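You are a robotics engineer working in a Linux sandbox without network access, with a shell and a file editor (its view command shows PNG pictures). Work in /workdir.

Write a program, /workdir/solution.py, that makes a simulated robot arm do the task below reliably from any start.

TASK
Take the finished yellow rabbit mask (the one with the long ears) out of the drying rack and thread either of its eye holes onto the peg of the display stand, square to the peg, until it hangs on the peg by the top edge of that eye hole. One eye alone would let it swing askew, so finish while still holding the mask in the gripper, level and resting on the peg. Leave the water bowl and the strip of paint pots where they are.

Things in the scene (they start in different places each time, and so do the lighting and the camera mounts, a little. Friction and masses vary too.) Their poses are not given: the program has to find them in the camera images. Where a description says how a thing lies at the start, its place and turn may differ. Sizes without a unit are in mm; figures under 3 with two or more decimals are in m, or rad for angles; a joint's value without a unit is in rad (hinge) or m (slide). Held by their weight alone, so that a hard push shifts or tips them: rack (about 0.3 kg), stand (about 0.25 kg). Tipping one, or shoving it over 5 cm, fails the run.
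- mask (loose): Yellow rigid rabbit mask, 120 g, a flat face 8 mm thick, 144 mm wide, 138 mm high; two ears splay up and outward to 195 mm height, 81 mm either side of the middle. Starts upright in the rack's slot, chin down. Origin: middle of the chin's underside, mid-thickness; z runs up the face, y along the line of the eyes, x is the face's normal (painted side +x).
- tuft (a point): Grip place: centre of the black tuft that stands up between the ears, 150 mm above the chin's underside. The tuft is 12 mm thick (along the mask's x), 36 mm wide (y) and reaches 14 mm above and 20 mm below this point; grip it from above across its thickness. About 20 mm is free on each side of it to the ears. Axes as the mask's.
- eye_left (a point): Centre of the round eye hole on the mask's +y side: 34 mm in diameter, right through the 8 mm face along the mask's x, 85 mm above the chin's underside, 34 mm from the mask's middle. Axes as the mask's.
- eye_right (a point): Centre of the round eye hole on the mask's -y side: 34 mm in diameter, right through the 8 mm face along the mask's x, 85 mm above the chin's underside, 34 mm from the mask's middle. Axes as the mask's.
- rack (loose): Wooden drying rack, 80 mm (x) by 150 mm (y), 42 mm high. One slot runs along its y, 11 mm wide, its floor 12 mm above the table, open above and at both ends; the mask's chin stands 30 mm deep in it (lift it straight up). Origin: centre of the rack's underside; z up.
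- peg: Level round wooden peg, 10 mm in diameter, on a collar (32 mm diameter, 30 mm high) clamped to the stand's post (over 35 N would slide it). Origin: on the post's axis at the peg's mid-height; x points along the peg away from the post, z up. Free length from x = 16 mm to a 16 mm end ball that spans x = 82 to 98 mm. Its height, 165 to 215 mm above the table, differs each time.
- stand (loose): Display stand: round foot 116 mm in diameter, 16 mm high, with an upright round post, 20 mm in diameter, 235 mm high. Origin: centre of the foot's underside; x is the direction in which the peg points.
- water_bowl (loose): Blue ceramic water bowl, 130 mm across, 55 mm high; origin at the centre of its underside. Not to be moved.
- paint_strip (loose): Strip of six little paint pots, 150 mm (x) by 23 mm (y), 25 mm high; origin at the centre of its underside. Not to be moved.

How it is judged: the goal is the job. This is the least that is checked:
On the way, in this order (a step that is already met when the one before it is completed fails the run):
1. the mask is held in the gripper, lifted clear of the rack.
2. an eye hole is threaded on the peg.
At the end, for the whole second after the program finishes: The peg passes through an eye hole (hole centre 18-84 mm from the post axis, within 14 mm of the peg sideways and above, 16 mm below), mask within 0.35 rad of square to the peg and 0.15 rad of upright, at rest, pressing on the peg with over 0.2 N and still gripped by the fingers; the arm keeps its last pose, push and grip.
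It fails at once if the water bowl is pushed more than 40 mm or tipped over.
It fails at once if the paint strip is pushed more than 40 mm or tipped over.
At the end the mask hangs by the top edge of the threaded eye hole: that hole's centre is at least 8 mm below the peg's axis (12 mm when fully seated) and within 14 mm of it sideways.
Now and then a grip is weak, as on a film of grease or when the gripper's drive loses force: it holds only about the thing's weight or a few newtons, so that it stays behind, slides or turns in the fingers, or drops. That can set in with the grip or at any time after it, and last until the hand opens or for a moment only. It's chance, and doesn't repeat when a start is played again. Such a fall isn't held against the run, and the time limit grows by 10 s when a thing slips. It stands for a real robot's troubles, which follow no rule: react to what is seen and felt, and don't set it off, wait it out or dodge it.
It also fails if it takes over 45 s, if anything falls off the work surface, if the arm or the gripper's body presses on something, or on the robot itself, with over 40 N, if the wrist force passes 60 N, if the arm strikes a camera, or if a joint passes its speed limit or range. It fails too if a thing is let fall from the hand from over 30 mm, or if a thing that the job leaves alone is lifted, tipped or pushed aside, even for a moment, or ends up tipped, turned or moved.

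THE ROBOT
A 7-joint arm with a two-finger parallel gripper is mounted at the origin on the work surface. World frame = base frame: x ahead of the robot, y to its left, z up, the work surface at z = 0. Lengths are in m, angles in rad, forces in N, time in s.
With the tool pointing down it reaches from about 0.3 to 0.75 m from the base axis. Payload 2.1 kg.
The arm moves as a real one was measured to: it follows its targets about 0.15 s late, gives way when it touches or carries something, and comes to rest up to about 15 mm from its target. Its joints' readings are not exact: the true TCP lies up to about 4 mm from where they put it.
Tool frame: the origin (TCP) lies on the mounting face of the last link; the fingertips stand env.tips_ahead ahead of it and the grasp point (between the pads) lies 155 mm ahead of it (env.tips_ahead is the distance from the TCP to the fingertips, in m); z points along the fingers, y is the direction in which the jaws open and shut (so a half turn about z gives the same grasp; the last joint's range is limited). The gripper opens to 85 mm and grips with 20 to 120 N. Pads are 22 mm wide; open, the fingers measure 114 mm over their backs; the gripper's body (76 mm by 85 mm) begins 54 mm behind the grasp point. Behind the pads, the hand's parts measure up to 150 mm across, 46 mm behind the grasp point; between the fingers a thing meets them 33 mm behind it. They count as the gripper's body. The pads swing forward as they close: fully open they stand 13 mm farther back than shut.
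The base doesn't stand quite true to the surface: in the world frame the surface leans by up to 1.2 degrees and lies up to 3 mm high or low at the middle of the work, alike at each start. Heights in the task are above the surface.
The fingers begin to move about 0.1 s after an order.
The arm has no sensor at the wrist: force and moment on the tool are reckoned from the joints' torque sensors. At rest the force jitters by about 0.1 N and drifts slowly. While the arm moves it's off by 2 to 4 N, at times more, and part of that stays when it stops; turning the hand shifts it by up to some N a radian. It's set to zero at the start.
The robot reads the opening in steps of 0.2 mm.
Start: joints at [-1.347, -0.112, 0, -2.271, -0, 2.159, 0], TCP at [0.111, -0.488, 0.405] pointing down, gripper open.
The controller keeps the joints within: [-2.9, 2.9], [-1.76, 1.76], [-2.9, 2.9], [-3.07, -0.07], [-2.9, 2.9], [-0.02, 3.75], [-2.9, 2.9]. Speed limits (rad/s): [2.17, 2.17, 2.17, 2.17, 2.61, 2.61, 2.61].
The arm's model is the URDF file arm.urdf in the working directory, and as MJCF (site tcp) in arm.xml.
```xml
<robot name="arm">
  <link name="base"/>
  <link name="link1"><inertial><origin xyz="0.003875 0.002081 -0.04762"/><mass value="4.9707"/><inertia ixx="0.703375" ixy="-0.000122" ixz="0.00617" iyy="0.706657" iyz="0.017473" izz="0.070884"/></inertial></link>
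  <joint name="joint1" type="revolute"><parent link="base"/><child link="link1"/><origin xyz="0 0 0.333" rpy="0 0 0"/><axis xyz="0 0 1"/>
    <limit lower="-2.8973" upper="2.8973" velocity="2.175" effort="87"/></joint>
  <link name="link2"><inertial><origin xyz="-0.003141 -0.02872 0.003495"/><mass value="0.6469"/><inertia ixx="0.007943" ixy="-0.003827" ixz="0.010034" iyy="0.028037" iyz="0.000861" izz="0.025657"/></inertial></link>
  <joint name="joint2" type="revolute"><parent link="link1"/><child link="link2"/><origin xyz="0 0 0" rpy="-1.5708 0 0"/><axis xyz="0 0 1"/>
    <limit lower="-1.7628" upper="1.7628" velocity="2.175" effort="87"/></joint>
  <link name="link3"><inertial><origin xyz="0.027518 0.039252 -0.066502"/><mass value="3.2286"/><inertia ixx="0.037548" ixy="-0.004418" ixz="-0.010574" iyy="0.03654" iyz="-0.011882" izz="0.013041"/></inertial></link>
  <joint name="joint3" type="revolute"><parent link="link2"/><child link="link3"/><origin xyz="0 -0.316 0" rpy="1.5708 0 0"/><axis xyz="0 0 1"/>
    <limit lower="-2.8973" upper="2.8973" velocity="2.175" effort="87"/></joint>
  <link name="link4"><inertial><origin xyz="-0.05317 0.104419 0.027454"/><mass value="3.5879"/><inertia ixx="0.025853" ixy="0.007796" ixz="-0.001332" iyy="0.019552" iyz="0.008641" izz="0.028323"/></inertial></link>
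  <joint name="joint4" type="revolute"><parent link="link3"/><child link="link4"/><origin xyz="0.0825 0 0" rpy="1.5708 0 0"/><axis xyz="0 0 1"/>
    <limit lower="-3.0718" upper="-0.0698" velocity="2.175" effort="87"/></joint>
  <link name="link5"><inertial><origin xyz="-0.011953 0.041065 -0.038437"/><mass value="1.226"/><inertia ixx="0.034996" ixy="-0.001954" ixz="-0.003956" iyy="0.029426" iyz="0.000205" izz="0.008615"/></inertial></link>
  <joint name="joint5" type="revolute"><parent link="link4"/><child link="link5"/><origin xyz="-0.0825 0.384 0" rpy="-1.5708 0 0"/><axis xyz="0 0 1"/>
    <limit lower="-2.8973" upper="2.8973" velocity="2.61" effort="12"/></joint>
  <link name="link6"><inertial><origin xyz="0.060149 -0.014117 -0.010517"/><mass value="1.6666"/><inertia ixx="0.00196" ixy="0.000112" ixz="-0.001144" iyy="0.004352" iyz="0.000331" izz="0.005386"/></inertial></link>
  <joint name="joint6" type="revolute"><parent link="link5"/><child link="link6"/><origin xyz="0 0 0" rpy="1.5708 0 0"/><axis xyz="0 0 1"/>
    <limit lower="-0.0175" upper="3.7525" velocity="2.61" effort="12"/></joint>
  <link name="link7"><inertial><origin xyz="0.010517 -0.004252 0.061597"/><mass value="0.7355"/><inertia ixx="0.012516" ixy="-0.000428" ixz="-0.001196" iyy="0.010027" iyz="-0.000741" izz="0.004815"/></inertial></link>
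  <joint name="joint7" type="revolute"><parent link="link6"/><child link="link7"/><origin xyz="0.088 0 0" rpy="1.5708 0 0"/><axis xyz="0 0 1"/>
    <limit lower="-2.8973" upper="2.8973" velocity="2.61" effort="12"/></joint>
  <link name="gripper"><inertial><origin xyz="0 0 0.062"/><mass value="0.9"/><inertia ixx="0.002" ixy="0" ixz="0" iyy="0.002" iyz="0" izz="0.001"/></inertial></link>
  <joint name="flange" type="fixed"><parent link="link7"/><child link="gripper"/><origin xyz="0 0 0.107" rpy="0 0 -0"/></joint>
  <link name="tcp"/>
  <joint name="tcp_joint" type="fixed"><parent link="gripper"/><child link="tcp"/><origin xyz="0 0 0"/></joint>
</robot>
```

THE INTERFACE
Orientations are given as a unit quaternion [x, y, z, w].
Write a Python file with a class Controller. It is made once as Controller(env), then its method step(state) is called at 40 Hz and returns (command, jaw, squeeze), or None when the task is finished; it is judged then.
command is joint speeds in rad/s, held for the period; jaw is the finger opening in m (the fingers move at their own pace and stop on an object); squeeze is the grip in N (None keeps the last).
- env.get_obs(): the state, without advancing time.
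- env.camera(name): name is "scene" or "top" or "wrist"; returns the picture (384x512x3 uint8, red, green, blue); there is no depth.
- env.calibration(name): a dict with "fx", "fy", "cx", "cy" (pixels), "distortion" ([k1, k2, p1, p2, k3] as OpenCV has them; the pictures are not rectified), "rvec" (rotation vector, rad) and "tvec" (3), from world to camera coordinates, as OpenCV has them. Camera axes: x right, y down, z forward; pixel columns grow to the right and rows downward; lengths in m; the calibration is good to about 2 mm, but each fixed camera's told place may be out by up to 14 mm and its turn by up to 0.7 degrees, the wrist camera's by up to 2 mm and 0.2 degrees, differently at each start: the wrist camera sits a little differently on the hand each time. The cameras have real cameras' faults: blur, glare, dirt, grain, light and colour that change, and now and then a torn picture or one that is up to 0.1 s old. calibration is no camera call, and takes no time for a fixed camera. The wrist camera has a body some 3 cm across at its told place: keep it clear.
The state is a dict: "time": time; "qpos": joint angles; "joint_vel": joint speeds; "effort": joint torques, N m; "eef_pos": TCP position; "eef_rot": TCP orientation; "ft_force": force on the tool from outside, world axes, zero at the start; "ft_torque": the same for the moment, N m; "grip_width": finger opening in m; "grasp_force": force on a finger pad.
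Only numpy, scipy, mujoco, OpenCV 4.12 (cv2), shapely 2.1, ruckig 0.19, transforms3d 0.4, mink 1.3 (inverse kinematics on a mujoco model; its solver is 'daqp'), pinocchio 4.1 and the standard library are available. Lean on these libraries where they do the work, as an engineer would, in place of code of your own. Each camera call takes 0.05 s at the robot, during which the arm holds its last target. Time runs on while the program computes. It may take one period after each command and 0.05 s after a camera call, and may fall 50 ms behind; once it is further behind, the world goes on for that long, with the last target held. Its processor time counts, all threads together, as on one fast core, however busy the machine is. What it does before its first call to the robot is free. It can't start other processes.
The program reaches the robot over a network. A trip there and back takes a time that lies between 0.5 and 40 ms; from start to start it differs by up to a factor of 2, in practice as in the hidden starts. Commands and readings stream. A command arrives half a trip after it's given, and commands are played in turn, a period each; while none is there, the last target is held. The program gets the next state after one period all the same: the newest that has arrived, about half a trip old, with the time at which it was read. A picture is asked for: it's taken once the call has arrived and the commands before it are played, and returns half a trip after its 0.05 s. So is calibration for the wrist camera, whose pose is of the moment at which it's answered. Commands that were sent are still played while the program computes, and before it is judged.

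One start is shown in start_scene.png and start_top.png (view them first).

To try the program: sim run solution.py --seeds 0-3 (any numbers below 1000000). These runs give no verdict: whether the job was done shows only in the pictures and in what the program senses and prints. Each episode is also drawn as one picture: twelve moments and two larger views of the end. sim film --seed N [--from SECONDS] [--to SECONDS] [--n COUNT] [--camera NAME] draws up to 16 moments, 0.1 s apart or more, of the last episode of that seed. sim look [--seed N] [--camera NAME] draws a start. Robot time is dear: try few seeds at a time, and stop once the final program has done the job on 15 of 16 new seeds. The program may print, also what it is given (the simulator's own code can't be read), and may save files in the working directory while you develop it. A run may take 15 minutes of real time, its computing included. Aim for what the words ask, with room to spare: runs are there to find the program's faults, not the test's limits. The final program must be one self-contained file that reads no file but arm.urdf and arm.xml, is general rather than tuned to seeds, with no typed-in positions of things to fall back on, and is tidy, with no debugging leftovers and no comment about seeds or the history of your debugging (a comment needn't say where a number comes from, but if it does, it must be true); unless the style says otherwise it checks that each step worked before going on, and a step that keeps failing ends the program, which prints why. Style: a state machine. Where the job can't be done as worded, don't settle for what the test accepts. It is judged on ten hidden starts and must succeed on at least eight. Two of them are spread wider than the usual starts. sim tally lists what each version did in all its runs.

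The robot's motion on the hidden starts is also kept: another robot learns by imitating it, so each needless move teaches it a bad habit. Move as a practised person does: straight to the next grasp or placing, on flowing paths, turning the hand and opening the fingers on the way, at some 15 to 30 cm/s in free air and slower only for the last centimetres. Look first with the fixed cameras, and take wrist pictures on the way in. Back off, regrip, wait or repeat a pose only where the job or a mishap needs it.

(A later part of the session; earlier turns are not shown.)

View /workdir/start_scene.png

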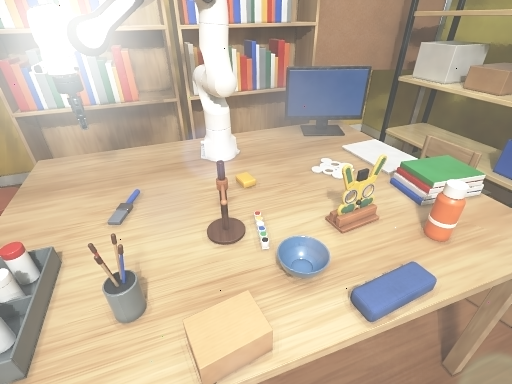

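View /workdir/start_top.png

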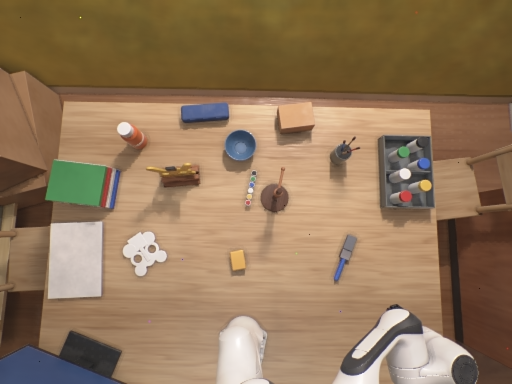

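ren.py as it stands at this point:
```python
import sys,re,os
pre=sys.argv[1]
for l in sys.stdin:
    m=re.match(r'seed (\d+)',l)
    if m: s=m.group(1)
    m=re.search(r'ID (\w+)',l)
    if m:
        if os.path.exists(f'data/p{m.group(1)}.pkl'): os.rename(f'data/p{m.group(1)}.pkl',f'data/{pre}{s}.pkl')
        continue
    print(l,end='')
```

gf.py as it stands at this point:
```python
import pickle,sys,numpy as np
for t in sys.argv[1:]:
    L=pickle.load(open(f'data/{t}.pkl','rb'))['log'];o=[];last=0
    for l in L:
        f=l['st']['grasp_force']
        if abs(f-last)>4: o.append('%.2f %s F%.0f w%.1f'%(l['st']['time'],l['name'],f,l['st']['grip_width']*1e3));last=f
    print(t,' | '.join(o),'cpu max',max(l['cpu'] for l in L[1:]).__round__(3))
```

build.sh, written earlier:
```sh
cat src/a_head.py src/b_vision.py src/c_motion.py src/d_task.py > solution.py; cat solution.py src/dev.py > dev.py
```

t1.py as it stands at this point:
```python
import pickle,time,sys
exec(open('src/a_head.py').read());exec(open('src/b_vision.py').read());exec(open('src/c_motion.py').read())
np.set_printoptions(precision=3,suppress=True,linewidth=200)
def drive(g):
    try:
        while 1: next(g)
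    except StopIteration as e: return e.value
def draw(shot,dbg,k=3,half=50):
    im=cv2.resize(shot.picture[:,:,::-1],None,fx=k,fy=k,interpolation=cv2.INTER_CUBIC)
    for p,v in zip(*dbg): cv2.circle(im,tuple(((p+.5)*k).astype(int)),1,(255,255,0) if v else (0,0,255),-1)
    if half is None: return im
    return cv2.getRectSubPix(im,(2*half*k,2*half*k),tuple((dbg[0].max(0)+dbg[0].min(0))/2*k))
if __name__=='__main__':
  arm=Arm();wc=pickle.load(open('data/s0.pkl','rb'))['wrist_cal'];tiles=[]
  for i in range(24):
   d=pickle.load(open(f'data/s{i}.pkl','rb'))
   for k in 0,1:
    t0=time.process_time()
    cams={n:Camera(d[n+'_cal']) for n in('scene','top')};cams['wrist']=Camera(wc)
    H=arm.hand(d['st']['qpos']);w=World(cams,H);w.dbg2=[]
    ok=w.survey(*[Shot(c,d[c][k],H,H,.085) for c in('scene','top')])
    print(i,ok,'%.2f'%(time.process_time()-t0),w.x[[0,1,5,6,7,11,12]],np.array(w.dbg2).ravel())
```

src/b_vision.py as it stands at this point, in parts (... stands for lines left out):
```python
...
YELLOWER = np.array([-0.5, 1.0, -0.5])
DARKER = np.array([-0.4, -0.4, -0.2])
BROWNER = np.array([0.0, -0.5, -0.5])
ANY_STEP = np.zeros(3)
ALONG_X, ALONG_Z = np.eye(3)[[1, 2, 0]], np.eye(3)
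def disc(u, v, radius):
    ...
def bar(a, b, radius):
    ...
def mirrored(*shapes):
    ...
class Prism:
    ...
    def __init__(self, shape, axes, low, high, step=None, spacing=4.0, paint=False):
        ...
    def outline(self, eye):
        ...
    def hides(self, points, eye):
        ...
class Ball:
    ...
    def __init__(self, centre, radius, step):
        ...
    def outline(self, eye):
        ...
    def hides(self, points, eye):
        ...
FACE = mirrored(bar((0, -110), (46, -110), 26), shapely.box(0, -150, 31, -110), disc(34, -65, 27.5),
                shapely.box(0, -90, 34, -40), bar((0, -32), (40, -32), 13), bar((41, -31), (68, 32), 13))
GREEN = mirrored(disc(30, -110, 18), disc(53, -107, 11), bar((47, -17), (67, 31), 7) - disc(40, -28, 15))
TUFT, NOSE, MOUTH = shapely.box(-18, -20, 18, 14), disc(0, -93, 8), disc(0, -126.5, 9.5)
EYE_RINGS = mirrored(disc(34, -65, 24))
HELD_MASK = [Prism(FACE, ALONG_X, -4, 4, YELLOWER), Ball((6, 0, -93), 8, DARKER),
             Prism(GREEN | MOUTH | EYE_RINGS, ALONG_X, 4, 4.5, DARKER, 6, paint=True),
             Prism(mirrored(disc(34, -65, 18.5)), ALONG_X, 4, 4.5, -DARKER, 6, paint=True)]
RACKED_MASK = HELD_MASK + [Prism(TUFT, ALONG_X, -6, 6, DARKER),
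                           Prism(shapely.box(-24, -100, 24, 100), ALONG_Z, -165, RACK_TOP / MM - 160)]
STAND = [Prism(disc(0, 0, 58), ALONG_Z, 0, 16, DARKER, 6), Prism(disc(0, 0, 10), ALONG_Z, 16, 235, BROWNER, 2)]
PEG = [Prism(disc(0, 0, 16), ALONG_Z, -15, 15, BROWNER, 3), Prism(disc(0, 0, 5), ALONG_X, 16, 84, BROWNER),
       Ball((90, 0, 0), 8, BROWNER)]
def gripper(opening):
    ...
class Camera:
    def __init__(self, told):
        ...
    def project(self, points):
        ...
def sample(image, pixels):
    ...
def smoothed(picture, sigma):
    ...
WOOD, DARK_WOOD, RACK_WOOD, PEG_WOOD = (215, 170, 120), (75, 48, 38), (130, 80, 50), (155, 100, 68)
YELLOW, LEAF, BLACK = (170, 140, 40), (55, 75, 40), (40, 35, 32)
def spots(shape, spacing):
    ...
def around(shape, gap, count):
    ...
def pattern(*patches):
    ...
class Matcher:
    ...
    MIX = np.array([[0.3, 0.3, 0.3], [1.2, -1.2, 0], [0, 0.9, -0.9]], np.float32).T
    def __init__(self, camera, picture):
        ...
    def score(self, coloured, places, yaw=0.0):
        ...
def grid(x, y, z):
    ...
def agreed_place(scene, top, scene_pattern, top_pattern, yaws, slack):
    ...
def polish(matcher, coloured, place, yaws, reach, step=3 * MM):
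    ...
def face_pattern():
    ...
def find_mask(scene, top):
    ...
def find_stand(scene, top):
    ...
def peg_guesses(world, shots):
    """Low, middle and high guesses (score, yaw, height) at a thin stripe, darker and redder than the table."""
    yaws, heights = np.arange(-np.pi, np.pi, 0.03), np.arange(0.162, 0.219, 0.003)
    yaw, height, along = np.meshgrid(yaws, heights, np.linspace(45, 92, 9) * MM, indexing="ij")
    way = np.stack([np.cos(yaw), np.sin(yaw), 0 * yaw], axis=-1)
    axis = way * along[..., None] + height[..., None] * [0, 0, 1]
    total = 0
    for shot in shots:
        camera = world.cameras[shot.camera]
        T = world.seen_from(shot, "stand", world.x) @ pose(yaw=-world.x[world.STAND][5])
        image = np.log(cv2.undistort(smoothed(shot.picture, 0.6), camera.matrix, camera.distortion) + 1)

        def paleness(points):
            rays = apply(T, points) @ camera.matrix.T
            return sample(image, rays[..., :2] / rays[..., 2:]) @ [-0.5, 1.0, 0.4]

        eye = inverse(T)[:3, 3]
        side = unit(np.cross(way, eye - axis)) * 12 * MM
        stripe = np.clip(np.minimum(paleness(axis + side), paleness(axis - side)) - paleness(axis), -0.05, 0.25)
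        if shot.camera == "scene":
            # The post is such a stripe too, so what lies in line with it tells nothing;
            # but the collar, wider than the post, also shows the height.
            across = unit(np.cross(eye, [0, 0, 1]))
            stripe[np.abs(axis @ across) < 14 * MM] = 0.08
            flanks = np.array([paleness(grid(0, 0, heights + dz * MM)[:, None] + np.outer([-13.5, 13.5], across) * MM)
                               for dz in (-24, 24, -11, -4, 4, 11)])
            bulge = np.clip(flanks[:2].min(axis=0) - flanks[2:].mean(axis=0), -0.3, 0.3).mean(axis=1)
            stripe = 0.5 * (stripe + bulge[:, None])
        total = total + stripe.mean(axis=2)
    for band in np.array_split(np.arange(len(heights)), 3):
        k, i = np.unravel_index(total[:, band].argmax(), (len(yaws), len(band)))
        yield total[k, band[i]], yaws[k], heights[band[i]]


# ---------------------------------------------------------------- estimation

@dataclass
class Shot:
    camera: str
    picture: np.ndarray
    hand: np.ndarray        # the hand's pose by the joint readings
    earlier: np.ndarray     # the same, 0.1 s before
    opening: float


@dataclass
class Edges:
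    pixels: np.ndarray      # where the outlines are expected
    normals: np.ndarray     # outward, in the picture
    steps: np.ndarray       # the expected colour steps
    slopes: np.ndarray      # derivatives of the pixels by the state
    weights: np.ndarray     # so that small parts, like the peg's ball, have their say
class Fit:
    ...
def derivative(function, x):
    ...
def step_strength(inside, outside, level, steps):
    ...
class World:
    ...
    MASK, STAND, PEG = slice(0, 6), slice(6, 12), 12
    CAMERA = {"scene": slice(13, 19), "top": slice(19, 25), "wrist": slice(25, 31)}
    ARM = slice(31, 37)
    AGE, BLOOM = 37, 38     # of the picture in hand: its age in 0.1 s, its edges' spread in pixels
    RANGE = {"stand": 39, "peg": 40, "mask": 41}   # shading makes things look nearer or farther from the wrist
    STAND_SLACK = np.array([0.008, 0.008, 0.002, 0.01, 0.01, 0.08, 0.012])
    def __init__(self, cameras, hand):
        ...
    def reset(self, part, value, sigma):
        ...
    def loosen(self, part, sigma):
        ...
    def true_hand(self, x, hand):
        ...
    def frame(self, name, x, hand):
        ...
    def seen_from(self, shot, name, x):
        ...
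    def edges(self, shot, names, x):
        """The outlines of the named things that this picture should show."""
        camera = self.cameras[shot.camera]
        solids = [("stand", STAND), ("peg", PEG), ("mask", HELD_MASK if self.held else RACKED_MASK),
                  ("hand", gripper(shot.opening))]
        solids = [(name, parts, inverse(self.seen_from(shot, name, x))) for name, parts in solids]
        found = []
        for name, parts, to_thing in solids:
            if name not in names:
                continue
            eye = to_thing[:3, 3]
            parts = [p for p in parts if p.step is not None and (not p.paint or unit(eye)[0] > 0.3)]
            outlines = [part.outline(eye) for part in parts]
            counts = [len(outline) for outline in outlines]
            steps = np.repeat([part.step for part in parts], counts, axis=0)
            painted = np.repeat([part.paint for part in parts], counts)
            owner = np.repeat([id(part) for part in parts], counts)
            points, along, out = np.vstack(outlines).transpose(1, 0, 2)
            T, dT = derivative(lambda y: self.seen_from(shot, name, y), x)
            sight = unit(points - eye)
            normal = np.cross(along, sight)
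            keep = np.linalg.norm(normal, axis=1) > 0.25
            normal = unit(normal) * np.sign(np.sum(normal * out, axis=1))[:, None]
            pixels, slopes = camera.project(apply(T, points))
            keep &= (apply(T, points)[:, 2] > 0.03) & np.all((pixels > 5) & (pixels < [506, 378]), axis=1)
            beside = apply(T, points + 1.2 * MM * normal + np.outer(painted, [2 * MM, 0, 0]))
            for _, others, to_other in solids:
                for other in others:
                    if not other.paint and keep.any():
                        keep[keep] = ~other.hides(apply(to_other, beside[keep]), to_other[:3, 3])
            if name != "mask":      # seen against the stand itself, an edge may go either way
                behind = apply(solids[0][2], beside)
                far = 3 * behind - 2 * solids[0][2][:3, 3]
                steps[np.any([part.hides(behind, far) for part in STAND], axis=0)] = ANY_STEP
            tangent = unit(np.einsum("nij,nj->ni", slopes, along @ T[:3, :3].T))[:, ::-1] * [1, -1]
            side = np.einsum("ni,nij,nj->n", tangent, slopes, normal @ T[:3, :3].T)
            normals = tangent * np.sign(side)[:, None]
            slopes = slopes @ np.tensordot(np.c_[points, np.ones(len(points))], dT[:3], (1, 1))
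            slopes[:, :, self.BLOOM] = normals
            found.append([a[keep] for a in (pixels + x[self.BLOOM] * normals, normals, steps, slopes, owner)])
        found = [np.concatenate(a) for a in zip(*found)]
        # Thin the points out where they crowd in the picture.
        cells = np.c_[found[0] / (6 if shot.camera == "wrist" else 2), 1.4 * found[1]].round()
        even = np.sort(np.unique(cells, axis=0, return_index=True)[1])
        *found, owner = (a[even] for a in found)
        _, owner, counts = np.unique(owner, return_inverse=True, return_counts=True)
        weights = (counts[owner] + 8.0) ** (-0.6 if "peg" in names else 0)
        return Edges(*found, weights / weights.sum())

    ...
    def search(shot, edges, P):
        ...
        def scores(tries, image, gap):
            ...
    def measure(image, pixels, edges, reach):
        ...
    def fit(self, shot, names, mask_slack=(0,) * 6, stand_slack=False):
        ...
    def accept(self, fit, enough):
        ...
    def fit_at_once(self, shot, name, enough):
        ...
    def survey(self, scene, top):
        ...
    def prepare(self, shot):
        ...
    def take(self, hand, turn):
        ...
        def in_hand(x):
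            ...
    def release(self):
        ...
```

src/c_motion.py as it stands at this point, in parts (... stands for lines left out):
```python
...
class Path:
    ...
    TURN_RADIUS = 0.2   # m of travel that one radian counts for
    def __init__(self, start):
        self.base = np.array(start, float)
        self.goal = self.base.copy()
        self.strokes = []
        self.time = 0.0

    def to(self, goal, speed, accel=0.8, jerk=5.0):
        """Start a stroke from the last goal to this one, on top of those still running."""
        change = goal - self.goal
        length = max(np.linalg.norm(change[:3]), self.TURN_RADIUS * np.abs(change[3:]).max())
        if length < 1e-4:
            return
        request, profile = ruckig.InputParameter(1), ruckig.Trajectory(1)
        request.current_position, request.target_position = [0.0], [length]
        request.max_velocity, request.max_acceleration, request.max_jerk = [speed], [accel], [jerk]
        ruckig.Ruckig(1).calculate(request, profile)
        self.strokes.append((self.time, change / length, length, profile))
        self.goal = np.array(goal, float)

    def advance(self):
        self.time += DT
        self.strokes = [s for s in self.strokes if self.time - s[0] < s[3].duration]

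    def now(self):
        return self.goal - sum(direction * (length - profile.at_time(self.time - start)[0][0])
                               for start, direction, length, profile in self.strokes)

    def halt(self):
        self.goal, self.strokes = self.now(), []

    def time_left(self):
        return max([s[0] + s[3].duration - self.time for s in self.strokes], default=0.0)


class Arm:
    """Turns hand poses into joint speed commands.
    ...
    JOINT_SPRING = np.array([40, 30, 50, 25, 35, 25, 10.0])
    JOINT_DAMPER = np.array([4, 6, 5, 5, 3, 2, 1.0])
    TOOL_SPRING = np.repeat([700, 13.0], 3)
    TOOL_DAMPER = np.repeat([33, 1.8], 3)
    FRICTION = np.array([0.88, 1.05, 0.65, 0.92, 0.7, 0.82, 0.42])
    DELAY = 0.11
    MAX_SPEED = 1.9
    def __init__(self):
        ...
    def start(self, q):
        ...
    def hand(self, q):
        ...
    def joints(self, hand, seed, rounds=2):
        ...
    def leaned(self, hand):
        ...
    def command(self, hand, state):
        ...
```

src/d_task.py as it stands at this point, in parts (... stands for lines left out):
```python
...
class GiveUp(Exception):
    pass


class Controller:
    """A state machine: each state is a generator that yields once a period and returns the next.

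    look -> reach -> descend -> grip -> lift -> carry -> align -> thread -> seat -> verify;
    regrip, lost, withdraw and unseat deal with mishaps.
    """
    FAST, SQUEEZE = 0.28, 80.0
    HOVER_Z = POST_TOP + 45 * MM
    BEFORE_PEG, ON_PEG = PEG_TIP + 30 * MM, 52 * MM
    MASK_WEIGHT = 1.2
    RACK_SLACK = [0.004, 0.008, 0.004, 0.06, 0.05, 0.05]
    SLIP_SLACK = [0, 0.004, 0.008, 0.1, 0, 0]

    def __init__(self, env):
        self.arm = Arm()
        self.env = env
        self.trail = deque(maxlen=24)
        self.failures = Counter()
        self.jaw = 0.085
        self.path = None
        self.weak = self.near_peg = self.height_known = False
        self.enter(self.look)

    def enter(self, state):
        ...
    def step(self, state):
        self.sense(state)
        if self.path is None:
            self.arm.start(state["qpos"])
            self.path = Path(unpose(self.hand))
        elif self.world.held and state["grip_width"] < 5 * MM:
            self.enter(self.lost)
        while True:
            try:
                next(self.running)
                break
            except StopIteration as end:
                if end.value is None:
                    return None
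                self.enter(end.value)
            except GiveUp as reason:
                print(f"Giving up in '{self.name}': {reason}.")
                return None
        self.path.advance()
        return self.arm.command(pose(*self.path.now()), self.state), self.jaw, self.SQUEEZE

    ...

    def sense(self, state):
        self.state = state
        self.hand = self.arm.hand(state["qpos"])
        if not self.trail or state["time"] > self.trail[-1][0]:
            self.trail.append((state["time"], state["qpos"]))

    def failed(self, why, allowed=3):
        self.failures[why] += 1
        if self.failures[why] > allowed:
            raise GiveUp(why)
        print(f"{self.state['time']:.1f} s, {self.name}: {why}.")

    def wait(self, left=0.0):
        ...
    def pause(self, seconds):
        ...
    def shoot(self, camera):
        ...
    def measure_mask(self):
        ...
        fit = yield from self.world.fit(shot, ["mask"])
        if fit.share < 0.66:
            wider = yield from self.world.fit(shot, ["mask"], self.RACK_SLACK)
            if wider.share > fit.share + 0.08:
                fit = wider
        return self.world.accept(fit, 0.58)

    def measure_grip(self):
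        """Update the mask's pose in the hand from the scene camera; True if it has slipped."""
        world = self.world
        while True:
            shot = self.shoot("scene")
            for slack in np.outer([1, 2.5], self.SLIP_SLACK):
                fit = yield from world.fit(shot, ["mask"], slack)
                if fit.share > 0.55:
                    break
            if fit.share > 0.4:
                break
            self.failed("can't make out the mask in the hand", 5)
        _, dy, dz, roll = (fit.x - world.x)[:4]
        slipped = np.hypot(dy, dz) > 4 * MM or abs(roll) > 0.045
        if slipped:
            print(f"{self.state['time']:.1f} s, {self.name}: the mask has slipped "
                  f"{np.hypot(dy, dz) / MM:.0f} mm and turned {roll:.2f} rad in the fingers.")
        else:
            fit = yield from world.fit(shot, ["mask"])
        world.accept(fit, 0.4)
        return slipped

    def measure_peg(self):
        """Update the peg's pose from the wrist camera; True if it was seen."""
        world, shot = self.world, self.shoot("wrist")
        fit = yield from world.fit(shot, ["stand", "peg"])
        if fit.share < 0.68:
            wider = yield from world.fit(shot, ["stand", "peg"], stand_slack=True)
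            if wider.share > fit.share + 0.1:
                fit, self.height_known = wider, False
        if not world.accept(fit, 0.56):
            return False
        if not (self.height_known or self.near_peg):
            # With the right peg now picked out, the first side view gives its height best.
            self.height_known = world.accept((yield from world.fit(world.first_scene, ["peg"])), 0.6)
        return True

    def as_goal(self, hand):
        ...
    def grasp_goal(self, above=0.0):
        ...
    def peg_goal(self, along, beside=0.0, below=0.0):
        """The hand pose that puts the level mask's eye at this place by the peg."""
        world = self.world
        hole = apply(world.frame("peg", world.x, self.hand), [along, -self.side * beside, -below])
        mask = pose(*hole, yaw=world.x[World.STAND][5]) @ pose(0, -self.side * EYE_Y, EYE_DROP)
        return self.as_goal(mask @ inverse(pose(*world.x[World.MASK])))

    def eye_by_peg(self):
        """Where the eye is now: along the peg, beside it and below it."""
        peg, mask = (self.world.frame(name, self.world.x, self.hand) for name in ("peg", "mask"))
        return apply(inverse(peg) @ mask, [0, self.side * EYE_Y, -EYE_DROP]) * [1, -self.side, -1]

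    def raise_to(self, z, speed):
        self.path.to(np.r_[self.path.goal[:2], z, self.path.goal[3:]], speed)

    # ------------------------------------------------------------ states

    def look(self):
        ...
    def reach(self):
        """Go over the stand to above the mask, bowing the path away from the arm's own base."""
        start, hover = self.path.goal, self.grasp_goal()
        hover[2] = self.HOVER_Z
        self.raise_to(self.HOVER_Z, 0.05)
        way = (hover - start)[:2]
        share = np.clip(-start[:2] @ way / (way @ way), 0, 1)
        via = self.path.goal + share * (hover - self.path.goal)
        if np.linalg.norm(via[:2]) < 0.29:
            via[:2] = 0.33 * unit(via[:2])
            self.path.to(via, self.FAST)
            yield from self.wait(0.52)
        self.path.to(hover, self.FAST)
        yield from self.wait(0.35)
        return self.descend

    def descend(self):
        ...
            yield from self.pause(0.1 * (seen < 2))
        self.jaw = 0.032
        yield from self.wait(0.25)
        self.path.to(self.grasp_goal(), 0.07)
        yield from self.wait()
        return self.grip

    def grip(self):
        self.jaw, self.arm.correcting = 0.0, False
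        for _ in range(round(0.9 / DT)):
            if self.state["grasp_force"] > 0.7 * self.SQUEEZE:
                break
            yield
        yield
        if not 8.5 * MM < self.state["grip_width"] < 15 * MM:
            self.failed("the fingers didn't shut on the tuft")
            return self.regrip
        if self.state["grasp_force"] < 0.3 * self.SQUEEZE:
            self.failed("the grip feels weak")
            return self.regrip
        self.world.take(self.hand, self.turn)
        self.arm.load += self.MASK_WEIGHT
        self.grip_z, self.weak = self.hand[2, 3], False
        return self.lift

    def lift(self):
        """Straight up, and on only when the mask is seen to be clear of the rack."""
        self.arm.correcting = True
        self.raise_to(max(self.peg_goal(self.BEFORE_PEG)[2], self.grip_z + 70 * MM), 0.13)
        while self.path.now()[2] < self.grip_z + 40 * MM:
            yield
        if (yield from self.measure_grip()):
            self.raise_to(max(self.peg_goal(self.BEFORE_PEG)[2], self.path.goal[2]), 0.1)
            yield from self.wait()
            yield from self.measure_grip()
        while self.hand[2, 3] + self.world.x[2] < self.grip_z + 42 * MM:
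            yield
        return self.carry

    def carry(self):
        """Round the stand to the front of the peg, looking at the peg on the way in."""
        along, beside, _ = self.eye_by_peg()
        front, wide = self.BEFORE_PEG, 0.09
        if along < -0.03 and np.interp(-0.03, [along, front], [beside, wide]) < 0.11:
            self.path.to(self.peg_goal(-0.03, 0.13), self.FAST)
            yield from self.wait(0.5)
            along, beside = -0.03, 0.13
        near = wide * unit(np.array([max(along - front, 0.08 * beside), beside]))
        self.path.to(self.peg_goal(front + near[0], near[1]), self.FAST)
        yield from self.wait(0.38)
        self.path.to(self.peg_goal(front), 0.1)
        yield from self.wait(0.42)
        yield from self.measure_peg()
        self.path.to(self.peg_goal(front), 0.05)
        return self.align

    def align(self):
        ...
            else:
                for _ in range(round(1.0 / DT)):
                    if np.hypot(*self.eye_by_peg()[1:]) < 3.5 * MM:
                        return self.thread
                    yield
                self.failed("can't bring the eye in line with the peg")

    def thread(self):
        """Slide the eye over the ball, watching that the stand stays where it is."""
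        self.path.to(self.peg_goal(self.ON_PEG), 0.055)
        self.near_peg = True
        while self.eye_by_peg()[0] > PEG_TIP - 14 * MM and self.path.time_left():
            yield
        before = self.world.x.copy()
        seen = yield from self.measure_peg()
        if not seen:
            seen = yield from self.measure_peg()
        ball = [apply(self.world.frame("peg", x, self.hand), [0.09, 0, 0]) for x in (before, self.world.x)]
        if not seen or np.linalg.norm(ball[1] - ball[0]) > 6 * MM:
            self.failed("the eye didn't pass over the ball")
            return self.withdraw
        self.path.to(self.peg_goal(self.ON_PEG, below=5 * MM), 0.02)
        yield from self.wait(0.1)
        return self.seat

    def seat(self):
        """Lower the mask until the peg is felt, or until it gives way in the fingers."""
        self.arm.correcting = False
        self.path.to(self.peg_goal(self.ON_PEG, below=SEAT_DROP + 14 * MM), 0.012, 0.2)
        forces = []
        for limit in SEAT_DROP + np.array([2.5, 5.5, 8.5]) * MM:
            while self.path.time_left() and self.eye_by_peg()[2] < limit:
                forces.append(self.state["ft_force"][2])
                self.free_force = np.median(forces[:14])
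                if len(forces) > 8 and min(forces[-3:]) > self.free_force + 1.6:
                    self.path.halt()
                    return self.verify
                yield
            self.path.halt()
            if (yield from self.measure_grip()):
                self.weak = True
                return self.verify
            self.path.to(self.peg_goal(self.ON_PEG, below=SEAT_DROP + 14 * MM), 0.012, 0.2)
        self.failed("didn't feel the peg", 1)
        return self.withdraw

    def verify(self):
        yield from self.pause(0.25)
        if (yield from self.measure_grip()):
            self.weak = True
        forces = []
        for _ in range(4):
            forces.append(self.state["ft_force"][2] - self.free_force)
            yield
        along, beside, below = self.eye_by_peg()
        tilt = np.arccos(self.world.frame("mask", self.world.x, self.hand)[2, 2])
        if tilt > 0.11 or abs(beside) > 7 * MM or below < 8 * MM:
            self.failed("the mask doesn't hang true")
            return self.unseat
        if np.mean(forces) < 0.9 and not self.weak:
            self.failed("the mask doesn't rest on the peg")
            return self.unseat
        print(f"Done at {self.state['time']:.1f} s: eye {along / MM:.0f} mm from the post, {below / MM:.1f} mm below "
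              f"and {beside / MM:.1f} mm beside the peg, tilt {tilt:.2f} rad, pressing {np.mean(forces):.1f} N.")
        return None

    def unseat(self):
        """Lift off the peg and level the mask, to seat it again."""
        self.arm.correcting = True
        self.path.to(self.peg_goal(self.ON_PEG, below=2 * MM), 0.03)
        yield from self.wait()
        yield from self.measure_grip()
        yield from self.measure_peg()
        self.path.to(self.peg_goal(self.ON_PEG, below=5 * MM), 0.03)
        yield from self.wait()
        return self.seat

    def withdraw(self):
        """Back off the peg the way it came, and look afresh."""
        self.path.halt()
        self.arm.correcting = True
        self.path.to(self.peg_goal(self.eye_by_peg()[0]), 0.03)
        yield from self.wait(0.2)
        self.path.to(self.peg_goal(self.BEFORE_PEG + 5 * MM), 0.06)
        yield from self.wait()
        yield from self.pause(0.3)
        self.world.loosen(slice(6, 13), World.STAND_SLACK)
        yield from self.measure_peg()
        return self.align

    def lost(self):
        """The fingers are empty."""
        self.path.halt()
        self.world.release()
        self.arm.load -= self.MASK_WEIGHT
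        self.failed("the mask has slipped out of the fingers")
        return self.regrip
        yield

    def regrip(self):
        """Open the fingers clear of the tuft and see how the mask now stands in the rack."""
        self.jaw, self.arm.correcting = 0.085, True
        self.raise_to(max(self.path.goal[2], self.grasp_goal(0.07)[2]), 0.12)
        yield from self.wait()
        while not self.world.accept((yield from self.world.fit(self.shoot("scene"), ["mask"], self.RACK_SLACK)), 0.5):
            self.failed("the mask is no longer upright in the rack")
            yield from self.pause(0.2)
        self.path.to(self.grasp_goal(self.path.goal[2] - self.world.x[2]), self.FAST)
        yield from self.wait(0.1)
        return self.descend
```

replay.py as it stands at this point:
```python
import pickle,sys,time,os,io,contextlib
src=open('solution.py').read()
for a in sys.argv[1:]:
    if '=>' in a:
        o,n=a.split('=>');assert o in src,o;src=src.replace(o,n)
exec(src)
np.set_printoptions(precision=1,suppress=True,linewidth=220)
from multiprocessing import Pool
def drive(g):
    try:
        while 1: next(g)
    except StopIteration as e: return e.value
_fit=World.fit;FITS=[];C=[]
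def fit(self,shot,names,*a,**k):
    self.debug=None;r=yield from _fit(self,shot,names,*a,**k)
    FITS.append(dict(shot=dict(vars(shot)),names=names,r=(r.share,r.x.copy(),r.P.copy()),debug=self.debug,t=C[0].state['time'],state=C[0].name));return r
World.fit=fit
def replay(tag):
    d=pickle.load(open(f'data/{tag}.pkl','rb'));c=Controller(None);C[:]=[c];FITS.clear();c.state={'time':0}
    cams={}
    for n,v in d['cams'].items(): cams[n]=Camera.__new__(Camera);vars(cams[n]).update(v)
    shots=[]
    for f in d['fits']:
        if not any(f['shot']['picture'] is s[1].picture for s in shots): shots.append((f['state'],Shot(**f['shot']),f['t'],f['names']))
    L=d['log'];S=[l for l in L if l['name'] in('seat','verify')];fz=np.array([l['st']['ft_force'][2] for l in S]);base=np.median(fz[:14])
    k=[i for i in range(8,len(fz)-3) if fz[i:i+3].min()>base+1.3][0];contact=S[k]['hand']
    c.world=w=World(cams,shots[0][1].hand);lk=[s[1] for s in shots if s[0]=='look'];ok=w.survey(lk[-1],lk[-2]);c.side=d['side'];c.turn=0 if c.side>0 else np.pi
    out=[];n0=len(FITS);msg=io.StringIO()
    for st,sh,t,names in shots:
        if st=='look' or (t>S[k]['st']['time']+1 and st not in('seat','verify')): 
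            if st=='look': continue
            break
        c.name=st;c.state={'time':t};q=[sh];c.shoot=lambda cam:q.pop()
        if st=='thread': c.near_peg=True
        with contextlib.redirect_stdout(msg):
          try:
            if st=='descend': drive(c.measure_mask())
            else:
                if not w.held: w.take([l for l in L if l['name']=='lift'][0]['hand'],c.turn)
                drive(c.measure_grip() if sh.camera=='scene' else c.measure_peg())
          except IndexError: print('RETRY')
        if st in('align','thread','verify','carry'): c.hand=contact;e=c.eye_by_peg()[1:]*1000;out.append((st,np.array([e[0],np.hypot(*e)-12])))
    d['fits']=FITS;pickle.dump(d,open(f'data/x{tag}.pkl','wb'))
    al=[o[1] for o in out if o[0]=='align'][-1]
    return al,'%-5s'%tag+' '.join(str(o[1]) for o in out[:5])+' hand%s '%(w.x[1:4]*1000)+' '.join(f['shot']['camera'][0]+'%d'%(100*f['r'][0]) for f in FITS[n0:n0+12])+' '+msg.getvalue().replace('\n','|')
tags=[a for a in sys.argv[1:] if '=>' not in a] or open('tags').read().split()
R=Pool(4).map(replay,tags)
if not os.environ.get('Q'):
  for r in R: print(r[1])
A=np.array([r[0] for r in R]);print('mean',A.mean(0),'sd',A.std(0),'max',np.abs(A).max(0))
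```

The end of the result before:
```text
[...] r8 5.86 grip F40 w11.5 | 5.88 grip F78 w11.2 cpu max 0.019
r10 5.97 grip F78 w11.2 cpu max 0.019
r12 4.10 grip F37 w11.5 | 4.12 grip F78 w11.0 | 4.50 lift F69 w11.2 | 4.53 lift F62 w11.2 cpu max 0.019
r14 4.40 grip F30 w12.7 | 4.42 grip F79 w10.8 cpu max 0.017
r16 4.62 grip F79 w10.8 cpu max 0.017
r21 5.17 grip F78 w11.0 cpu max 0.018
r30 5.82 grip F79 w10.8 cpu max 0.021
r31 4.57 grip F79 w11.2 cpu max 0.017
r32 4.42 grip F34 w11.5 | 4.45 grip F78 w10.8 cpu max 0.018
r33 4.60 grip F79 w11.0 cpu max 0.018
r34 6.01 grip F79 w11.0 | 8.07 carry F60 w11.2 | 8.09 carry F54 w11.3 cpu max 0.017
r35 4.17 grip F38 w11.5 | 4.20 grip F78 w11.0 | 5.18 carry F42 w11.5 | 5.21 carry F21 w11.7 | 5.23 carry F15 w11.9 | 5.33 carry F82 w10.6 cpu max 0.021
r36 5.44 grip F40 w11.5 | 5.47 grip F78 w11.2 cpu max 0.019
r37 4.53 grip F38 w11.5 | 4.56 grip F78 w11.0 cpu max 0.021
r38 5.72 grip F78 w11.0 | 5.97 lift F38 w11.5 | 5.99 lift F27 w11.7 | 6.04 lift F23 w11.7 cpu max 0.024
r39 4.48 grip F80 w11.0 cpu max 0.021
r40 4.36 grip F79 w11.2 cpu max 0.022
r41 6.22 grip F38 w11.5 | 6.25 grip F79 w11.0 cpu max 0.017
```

```bash
cd /workdir; export OMP_NUM_THREADS=1; python - <<'E'
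def rep(a,b):
    global s
    assert a in s,a
    s=s.replace(a,b)
def cut(a,b,new):
    global s
    i=s.index(a);j=s.index(b,i) if b else len(s);s=s[:i]+new+s[j:]
s=open('src/b_vision.py').read()
cut("        _, owner, counts = np.unique","        return Edges(*found, weights",'''        # Points of a kind share their say: on the stand by part, on the mask by direction.
        kind = owner if "peg" in names else np.round(np.arctan2(*found[1].T) * 2 / np.pi) % 4
        _, kind, counts = np.unique(kind, return_inverse=True, return_counts=True)
        weights = (counts[kind] + 8.0) ** -0.6
''')
rep("# so that small parts, like the peg's ball, have their say","# so that small telling parts (the peg's ball, the ears' tips) count")
open('src/b_vision.py','w').write(s)

s=open('src/c_motion.py').read()
cut("        change = goal - self.goal","    def advance",'''        self.stroke(goal - self.goal, 0.0, speed, accel, jerk)

    def halt(self):
        """Drop all strokes and brake."""
        here, velocity = self.now(), (self.now() - self.now(-1e-3)) / 1e-3
        self.goal, self.strokes = here, []
        speed, accel, jerk = self.length(velocity), 1.5, 20.0
        self.stroke(velocity * (speed / accel + accel / jerk) * 0.55, speed, speed, accel, jerk)

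    def length(self, change):
        return max(np.linalg.norm(change[:3]), self.TURN_RADIUS * np.abs(change[3:]).max())

    def stroke(self, change, first_speed, speed, accel, jerk):
        length = self.length(change)
        if length < 1e-4:
            return
        request, profile = ruckig.InputParameter(1), ruckig.Trajectory(1)
        request.current_position, request.current_velocity = [0.0], [first_speed]
        request.target_position = [length]
        request.max_velocity, request.max_acceleration, request.max_jerk = [speed], [accel], [jerk]
        ruckig.Ruckig(1).calculate(request, profile)
        self.strokes.append((self.time, change / length, length, profile))
        self.goal = self.goal + change

''')
cut("    def now(self)","    def time_left",'''    def now(self, shift=0.0):
        return self.goal - sum(direction * (length - profile.at_time(max(self.time + shift - start, 0))[0][0])
                               for start, direction, length, profile in self.strokes)

''')
rep("        self.base = np.array(start, float)\n        self.goal = self.base.copy()\n","        self.goal = np.array(start, float)\n")
open('src/c_motion.py','w').write(s)

s=open('src/d_task.py').read()
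rep("regrip, lost, withdraw and unseat","set_back, lost, regrip, withdraw and unseat")
rep("    FAST, SQUEEZE = 0.28, 80.0\n","    FAST = 0.28\n    SQUEEZE, HARD_SQUEEZE = 80.0, 120.0\n")
rep("        self.jaw = 0.085\n        self.path = None\n        self.weak = self.near_peg = self.height_known = False\n",
"""        self.jaw, self.squeeze = 0.085, self.SQUEEZE
        self.path = None
        self.weak = False           # this grip was felt to weaken or seen to give way
        self.pad_force = 0.0        # when the mask's pose in the hand was last measured
        self.near_peg = self.height_known = False
""")
rep("""            self.enter(self.lost)
""","""            self.enter(self.lost)
        elif self.world.held and not self.weak and state["grasp_force"] < 0.85 * self.SQUEEZE:
            self.note(f"the grip has weakened to {state['grasp_force']:.0f} N")
            self.weak, self.squeeze = True, self.HARD_SQUEEZE
""")
rep("self.jaw, self.SQUEEZE\n","self.jaw, self.squeeze\n")
rep("""        print(f"{self.state['time']:.1f} s, {self.name}: {why}.")
""","""        self.note(why)
""")
rep("    def failed(self","""    def note(self, what):
        print(f"{self.state['time']:.1f} s, {self.name}: {what}.")

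    def failed(self""")
rep("""            shot = self.shoot("scene")
            for slack""","""            shot, self.pad_force = self.shoot("scene"), self.state["grasp_force"]
            for slack""")
cut("            print(f\"{self.state['time']:.1f} s, {self.name}: the mask has slipped","        world.accept(fit, 0.4)",
'''            self.note(f"the mask has slipped {np.hypot(dy, dz) / MM:.0f} mm and turned {roll:.2f} rad in the fingers")
        elif not self.weak:
            fit = yield from world.fit(shot, ["mask"])
''')
rep("    def measure_peg(self):",'''    def grip_changed(self):
        return abs(self.state["grasp_force"] - self.pad_force) > 10

    def measure_peg(self):''')
rep("    def eye_by_peg(self):",'''    def seat_goal(self, below):
        """Seat the peg a little to the tuft's side of the eye's top: it then pushes towards the
        fingers, and hardly twists the mask in them."""
        return self.peg_goal(self.ON_PEG, -5 * MM if self.weak else -2.5 * MM, below)

    def eye_by_peg(self):''')
cut("    def grip(self):","    def carry(",'''    def grip(self):
        self.jaw, self.squeeze, self.arm.correcting = 0.0, self.SQUEEZE, False
        for _ in range(round(0.9 / DT)):
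            if self.state["grasp_force"] > 0.9 * self.SQUEEZE:
                break
            yield
        yield
        if not 8.5 * MM < self.state["grip_width"] < 15 * MM:
            self.failed("the fingers didn't shut on the tuft")
            return self.regrip
        self.world.take(self.hand, self.turn)
        self.arm.load += self.MASK_WEIGHT
        self.grip_pose = self.path.goal
        self.weak = self.state["grasp_force"] < 0.85 * self.SQUEEZE
        return self.set_back if self.weak else self.lift

    def lift(self):
        """Straight up, and on only when the mask is seen to be clear of the rack."""
        self.arm.correcting = True
        start = self.grip_pose[2]
        self.raise_to(max(self.peg_goal(self.BEFORE_PEG)[2], start + 70 * MM), 0.13)
        while self.path.now()[2] < start + 40 * MM:
            if self.weak and self.path.now()[2] < start + 15 * MM:
                return self.set_back
            yield
        while (yield from self.measure_grip()):
            self.failed("the mask is sliding in the fingers", 6)
            self.raise_to(max(self.peg_goal(self.BEFORE_PEG)[2], start + 70 * MM - self.world.x[2]), 0.1)
            yield from self.wait(0.1)
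        while self.hand[2, 3] + self.world.x[2] < start + 42 * MM and self.path.time_left():
            yield
        return self.carry

''')
cut("    def thread(self):","    def lost(",'''    def thread(self):
        """Slide the eye over the ball, watching the grip and that the stand stays where it is."""
        self.path.to(self.peg_goal(self.ON_PEG), 0.055)
        self.near_peg = True
        while self.eye_by_peg()[0] > PEG_TIP - 14 * MM and self.path.time_left():
            if self.grip_changed():
                self.path.halt()
                yield from self.pause(0.2)
                yield from self.measure_grip()
                self.path.to(self.peg_goal(self.eye_by_peg()[0]), 0.04)
                yield from self.wait()
                return self.thread
            yield
        before = self.world.x.copy()
        seen = (yield from self.measure_peg()) or (yield from self.measure_peg())
        ball = [apply(self.world.frame("peg", x, self.hand), [0.09, 0, 0]) for x in (before, self.world.x)]
        if not seen or np.linalg.norm(ball[1] - ball[0]) > 6 * MM:
            self.failed("the eye wasn't seen to pass the ball freely")
            return self.withdraw
        self.path.to(self.seat_goal(4 * MM), 0.02)
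        yield from self.wait(0.2)
        if self.grip_changed():
            yield from self.measure_grip()
            self.path.to(self.seat_goal(4 * MM), 0.03)
            yield from self.wait(0.1)
        return self.seat

    def seat(self):
        """Lower the mask until the peg is felt, or until it gives way in the fingers."""
        self.arm.correcting = False
        forces = []
        for limit in SEAT_DROP + np.array([4, 7, 10]) * MM:
            self.path.to(self.seat_goal(limit + 8 * MM), 0.012, 0.2)
            while self.path.time_left() and self.eye_by_peg()[2] < limit - 1.5 * MM * self.weak:
                forces.append(self.state["ft_force"][2])
                self.free_force = np.median(forces[:24])
                if len(forces) > 10 and min(forces[-3:]) > self.free_force + (1.2 if self.weak else 1.6):
                    self.path.halt()
                    return self.verify
                yield
            self.path.halt()
            if (yield from self.measure_grip()):
                self.weak = True
                return self.verify
        self.failed("didn't feel the peg", 1)
        return self.withdraw

    def verify(self):
        yield from self.pause(0.25)
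        if (yield from self.measure_grip()):
            self.weak = True
        forces = []
        for _ in range(6):
            forces.append(self.state["ft_force"][2] - self.free_force)
            yield
        along, beside, below = self.eye_by_peg()
        tilt = np.arccos(self.world.frame("mask", self.world.x, self.hand)[2, 2])
        if tilt > 0.09 or abs(beside) > 8 * MM or below < 7.5 * MM:
            self.failed("the mask doesn't hang true")
            return self.unseat
        if np.mean(forces) < 0.7:
            self.failed("the mask doesn't rest on the peg")
            return self.unseat
        print(f"Done at {self.state['time']:.1f} s: eye {along / MM:.0f} mm from the post, {below / MM:.1f} mm below "
              f"and {abs(beside) / MM:.1f} mm beside the peg, tilt {tilt:.2f} rad, pressing {np.mean(forces):.1f} N.")
        return None

    def unseat(self):
        """Lift off the peg and level the mask, to seat it again."""
        self.arm.correcting = True
        self.path.to(self.seat_goal(3 * MM), 0.03)
        yield from self.wait()
        yield from self.measure_grip()
        yield from self.measure_peg()
        self.path.to(self.seat_goal(3 * MM), 0.03)
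        yield from self.wait()
        return self.seat

    def withdraw(self):
        """Back off the peg the way it came, and look afresh."""
        self.path.halt()
        self.arm.correcting = True
        self.path.to(self.peg_goal(self.eye_by_peg()[0]), 0.03)
        yield from self.wait(0.2)
        self.path.to(self.peg_goal(self.BEFORE_PEG + 5 * MM), 0.06)
        yield from self.wait()
        yield from self.pause(0.3)
        self.world.loosen(slice(6, 13), 0.5 * World.STAND_SLACK)
        yield from self.measure_peg()
        return self.align

    def set_back(self):
        """The grip is weak and the chin still in the slot: stand the mask down and take it anew."""
        self.failed("the grip is too weak to carry the mask", 4)
        self.path.halt()
        yield from self.wait()
        self.path.to(self.grip_pose, 0.06)
        yield from self.wait()
        yield from self.pause(0.1)
        self.let_go()
        self.jaw = 0.032
        yield from self.pause(0.35)
        return self.grip

''')
cut("    def lost(",None,'''    def lost(self):
        """The fingers are empty."""
        self.path.halt()
        self.let_go()
        self.failed("the mask has slipped out of the fingers")
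        yield from self.wait()
        return self.regrip

    def regrip(self):
        """Open the fingers clear of the tuft and see how the mask now stands in the rack."""
        self.jaw, self.arm.correcting = 0.085, True
        self.raise_to(self.HOVER_Z, 0.15)
        yield from self.wait(0.2)
        while not self.world.accept((yield from self.world.fit(self.shoot("scene"), ["mask"], self.RACK_SLACK)), 0.55):
            self.failed("the mask isn't upright in the rack, and can't be taken by its tuft from above")
            yield from self.pause(0.2)
        return self.reach
''')
rep("    def raise_to(self",'''    def let_go(self):
        self.world.release()
        self.arm.load -= self.MASK_WEIGHT

    def raise_to(self''')
rep("(way @ way), 0, 1)","(way @ way + 1e-9), 0, 1)")
rep("        if np.linalg.norm(via[:2]) < 0.29:","        if 0 < share < 1 and np.linalg.norm(via[:2]) < 0.29:")
open('src/d_task.py','w').write(s)
E
sh build.sh; echo r0 r2 r8 r10 r12 r14 r16 r21 r{30..41} > tags; sed -i "s/c.state={'time':t}/c.state={'time':t,'grasp_force':80}/; s/base+1.3\]\[0\]/base+1.3 or i==len(fz)-4][0]/" replay.py; python replay.py
```

```text
r0   [0.3 2.3] [0.1 0.5] [-0.5  0.3] [-0.3  0.2] [-0.3 -0.1] hand[-0.  -0.9 -1.3] w74 w75 s58 s58 w64 w66 s91 s81 s80 w75 w73 s84 
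r2   [-3.4 -0.2] [-1.2  0.7] [-1.2  0.7] [-0.9  0.6] [-0.2  1. ] hand[-0.1  2.6 -1.2] w76 w70 s80 s80 w67 w76 s86 s88 s88 w65 w74 w61 
r8   [-0.5  1.8] [2.1 2.5] [1.2 3.3] [0.8 3. ] hand[-0.7  5.1  1. ] w87 w82 s69 s66 w55 w53 s82 s81 w73 s90 w73 s79 
r10  [-1.   3.1] [-0.6  1.1] [-1.1  1.5] [-0.8  1.5] [-0.4  1.5] hand[-0.3  4.2  2.8] w88 w87 s83 s83 w80 s71 s88 s88 w85 w81 s81 s82 
r12  [-5.7  0.4] [-5.2  1.5] [-4.6  0.9] [-4.9  1.1] [-4.9  1.2] hand[-0.1  1.5  2.5] w80 w78 s88 s87 w69 s78 s85 s84 w73 w73 s82 s83 
r14  [-5.5 -0.3] [-7.4 -0.1] [-7.9  0.5] [-7.8  0.3] [-7.9 -0. ] hand[ 7.8 -3.   9.9] w81 w74 s87 s85 w72 s98 s69 s72 w78 w73 s82 s84 
r16  [-2.7  1.2] [-2.3  0.3] [-3.4  1. ] [-3.   0.9] [-2.9  0.8] hand[2.7 0.3 4.7] w77 w87 s83 s83 w75 s75 s82 s81 w77 w79 s83 s83 
r21  [-3.   0.5] [-2.  -0.3] [-1.4 -0.7] [-0.7 -1.1] [-0.4 -0.8] hand[ 1.6  3.9 -3.3] w70 w71 s76 s78 w68 s84 s87 s86 w66 w82 s81 w81 
r30  [-2.6  1.3] [-0.2  0.8] [-1.2  1.4] [-0.9  1.5] [-0.2  1.7] hand[-2.9 -3.2 -1.5] w82 w88 s88 s89 s80 s81 w67 w70 s88 s86 s87 w83 
r31  [0.3 3.2] [-0.9  2.1] [-1.   2.1] [-0.6  2.3] [-1.1  1.9] hand[0.7 3.1 9.2] w90 w90 s72 s73 w76 s66 s84 s84 w82 w85 s84 s84 
r32  [ 2.3 -1.6] [ 1. -1.] [-0.2 -0.5] [-0.2 -0.5] [-0.3 -0.7] hand[0.1 0.5 0.8] w75 w72 s82 s82 w68 s93 s79 s78 w76 w82 s81 s82 
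r33  [0.7 0.3] [ 0.5 -0.3] [-0.4  0.2] [-0.4  0.3] [-0.6 -0.2] hand[-0.2  3.   9.5] w80 w79 s83 s84 w81 s92 s74 s73 w78 w71 s76 s77 
r34  [-0.3 -0.9] [ 0.7 -1.5] [-0.2 -2. ] [-0.2 -2. ] [-0.4 -2. ] hand[1.  2.  2.7] w80 w83 s80 s80 w55 w59 s82 s84 w79 s82 w71 s83 
r35  [-0.8 -6.7] [ 1.1 -0.9] [ 0.9 -0.9] [ 1.1 -0.7] [ 1.1 -0.6] hand[ -0.6  -3.  -21.6] w78 w83 s78 s77 w69 s98 s78 w88 s78 s77 w84 w84 7.9 s, align: the mask has slipped 5 mm and turned -0.02 rad in the fingers.|
r36  [-1.   2.2] [0.2 0.8] [-0.4  1.2] [0.2 1.5] [0.5 1.1] hand[-0.2  3.7  0.6] w76 w74 s75 s75 w70 s83 s77 s76 w92 w83 s76 s75 
r37  [ 0.8 -1. ] [-0.3  0.1] [0.2 2.2] [-0.1  2. ] [-0.1  2.1] hand[-0.2  0.9  4.2] w83 w86 s87 s87 w60 w66 s97 s85 s84 w62 w82 s85 
r38  [-1.3  4.6] [0.4 3.4] [-0.3  3.7] [0.3 4.3] [-2.7  2.1] hand[-1.1  3.8 75.3] w82 w79 s86 s84 w63 w68 s94 s91 s90 w90 w86 s86 12.5 s, seat: the mask has slipped 2 mm and turned 0.07 rad in the fingers.|
r39  [0.9 1.7] [-0.5  1.3] [-0.7  1.5] [-0.3  1.5] [-0.7  1.2] hand[0.7 2.3 5.7] w82 w80 s83 s83 w79 s86 s78 s81 w80 w83 s78 s78 
r40  [1.8 1.8] [ 0.2 -0.5] [-0.4 -0.3] [-0.2 -0.4] [-0.5 -0.7] hand[-1.   2.6  0.8] w76 w84 s83 s81 w69 s94 s78 s77 w85 w79 s79 s80 
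r41  [3.4 3.6] [1.3 1.6] [1.2 1.7] [1.8 2. ] [0.8 1.4] hand[-0.9  5.4 -5.1] w62 w78 w82 s81 w73 s92 s72 s72 w85 w86 s71 s70 6.9 s, lift: the mask has slipped 5 mm and turned 0.01 rad in the fingers.|
mean [-1.1  0.9] sd [2.1 1.3] max [7.9 3.7]
```

```bash
cd /workdir; export OMP_NUM_THREADS=1; python - <<'E'
s=open('src/d_task.py').read()
s=s.replace("def measure_grip(self):","def measure_grip(self, tolerance=4.5 * MM):").replace("np.hypot(dy, dz) > 4 * MM","np.hypot(dy, dz) > tolerance").replace("while (yield from self.measure_grip()):\n            self.failed(\"the mask is sliding","while (yield from self.measure_grip(9 * MM)):\n            self.failed(\"the mask is sliding")
open('src/d_task.py','w').write(s)
E
sh build.sh
cat > src/inj.py <<'E'

_D=Controller
class Controller(_D):
    n=0;t0=None
    def step(s,st):
        st=dict(st);jaw=sq=None
        trig={'A':'lift','B':'lift','C':'carry','D':'thread','E':'carry'}[MODE]
        if s.name==trig and s.t0 is None: s.t0=st['time']
        dt=-1 if s.t0 is None else st['time']-s.t0
        if MODE=='A' and 0<=dt<.72: jaw=.016;st['grasp_force']=79.;st['grip_width']=.011
        if MODE=='B' and .15<=dt and s.world.held and not s.failures: st['grasp_force']=30.
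        if MODE=='C' and dt>=0: sq=20.
        if MODE=='D' and .1<=dt and s.n<2: jaw=.02;s.n+=1
        if MODE=='E' and .5<=dt and s.n<2: jaw=.02;s.n+=1
        r=super().step(st)
        return r and (r[0],r[1] if jaw is None else jaw,r[2] if sq is None else sq)
E
i=50; for m in A B C D E; do (cat dev.py; echo "MODE='$m'"; cat src/inj.py) > inj_$m.py; i=$((i+1)); echo == $m; sim run inj_$m.py --seeds $i | python ren.py r | grep -v -e printed; done; python gf.py r5{1..5}
```

```text
== A
seed 51: ran (16.7 s, 0.38 s of it while the program computed)
  peaks (forces smoothed over 0.04 s; joint_speed as a share of its limit): {'wrist_N': 3.21, 'joint_speed': 0.56}
    4.8 s, lift: the mask has slipped 21 mm and turned 0.01 rad in the fingers.
    4.8 s, lift: the mask is sliding in the fingers.
    4.9 s, lift: the grip has weakened to 0 N.
    5.1 s, lost: the mask has slipped out of the fingers.
    Done at 15.4 s: eye 51 mm from the post, 12.2 mm below and 2.7 mm beside the peg, tilt 0.00 rad, pressing 3.6 N.
seed 51 drawn, picture: /workdir/pics/film_48_51.png
1 run
== B
seed 52: ran (13.45 s, 0.38 s of it while the program computed)
  peaks (forces smoothed over 0.04 s; joint_speed as a share of its limit): {'wrist_N': 3.34, 'joint_speed': 0.44}
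    4.8 s, lift: the grip has weakened to 30 N.
    4.8 s, set_back: the grip is too weak to carry the mask.
    Done at 12.1 s: eye 51 mm from the post, 12.2 mm below and 2.8 mm beside the peg, tilt 0.00 rad, pressing 2.8 N.
seed 52 drawn, picture: /workdir/pics/film_49_52.png
1 run
== C
seed 53: ran (12.23 s, 0.42 s of it while the program computed)
  peaks (forces smoothed over 0.04 s; joint_speed as a share of its limit): {'wrist_N': 2.65, 'joint_speed': 0.3}
    5.7 s, carry: the grip has weakened to 56 N.
    Done at 10.9 s: eye 51 mm from the post, 7.9 mm below and 3.3 mm beside the peg, tilt 0.00 rad, pressing 1.3 N.
seed 53 drawn, picture: /workdir/pics/film_50_53.png
1 run
== D
seed 54: ran (12.61 s, 0.32 s of it while the program computed)
  peaks (forces smoothed over 0.04 s; joint_speed as a share of its limit): {'wrist_N': 2.57, 'joint_speed': 0.39}
    9.3 s, thread: the grip has weakened to 0 N.
    9.5 s, lost: the mask has slipped out of the fingers.
    10.1 s, regrip: the mask isn't upright in the rack, and can't be taken by its tuft from above.
    10.5 s, regrip: the mask isn't upright in the rack, and can't be taken by its tuft from above.
    10.9 s, regrip: the mask isn't upright in the rack, and can't be taken by its tuft from above.
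    Giving up in 'regrip': the mask isn't upright in the rack, and can't be taken by its tuft from above.
seed 54 drawn, picture: /workdir/pics/film_51_54.png
1 run
== E
seed 55: ran (9.82 s, 0.3 s of it while the program computed)
  peaks (forces smoothed over 0.04 s; joint_speed as a share of its limit): {'wrist_N': 3.23, 'joint_speed': 0.39}
    6.1 s, carry: the grip has weakened to 38 N.
    6.3 s, lost: the mask has slipped out of the fingers.
    7.2 s, regrip: the mask isn't upright in the rack, and can't be taken by its tuft from above.
    7.7 s, regrip: the mask isn't upright in the rack, and can't be taken by its tuft from above.
    8.1 s, regrip: the mask isn't upright in the rack, and can't be taken by its tuft from above.
    Giving up in 'regrip': the mask isn't upright in the rack, and can't be taken by its tuft from above.
seed 55 drawn, picture: /workdir/pics/film_52_55.png
1 run
r51 4.08 grip F38 w11.5 | 4.10 grip F78 w11.0 | 4.88 lift F0 w15.9 | 7.70 grip F37 w11.5 | 7.72 grip F79 w11.0 cpu max 0.022
r52 4.64 grip F79 w11.0 | 4.84 set_back F30 w11.0 | 4.87 set_back F79 w11.0 | 4.89 set_back F118 w10.4 | 5.64 set_back F16 w11.9 | 5.67 set_back F0 w15.2 | 6.14 grip F79 w11.0 cpu max 0.021
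r53 4.58 grip F38 w11.5 | 4.61 grip F78 w11.0 | 5.72 carry F56 w11.3 | 5.74 carry F42 w11.5 | 5.77 carry F38 w11.5 cpu max 0.02
r54 3.95 grip F78 w11.2 | 9.31 thread F0 w12.4 cpu max 0.022
r55 4.63 grip F80 w11.0 | 6.13 carry F38 w11.5 | 6.16 carry F0 w14.5 cpu max 0.017
```

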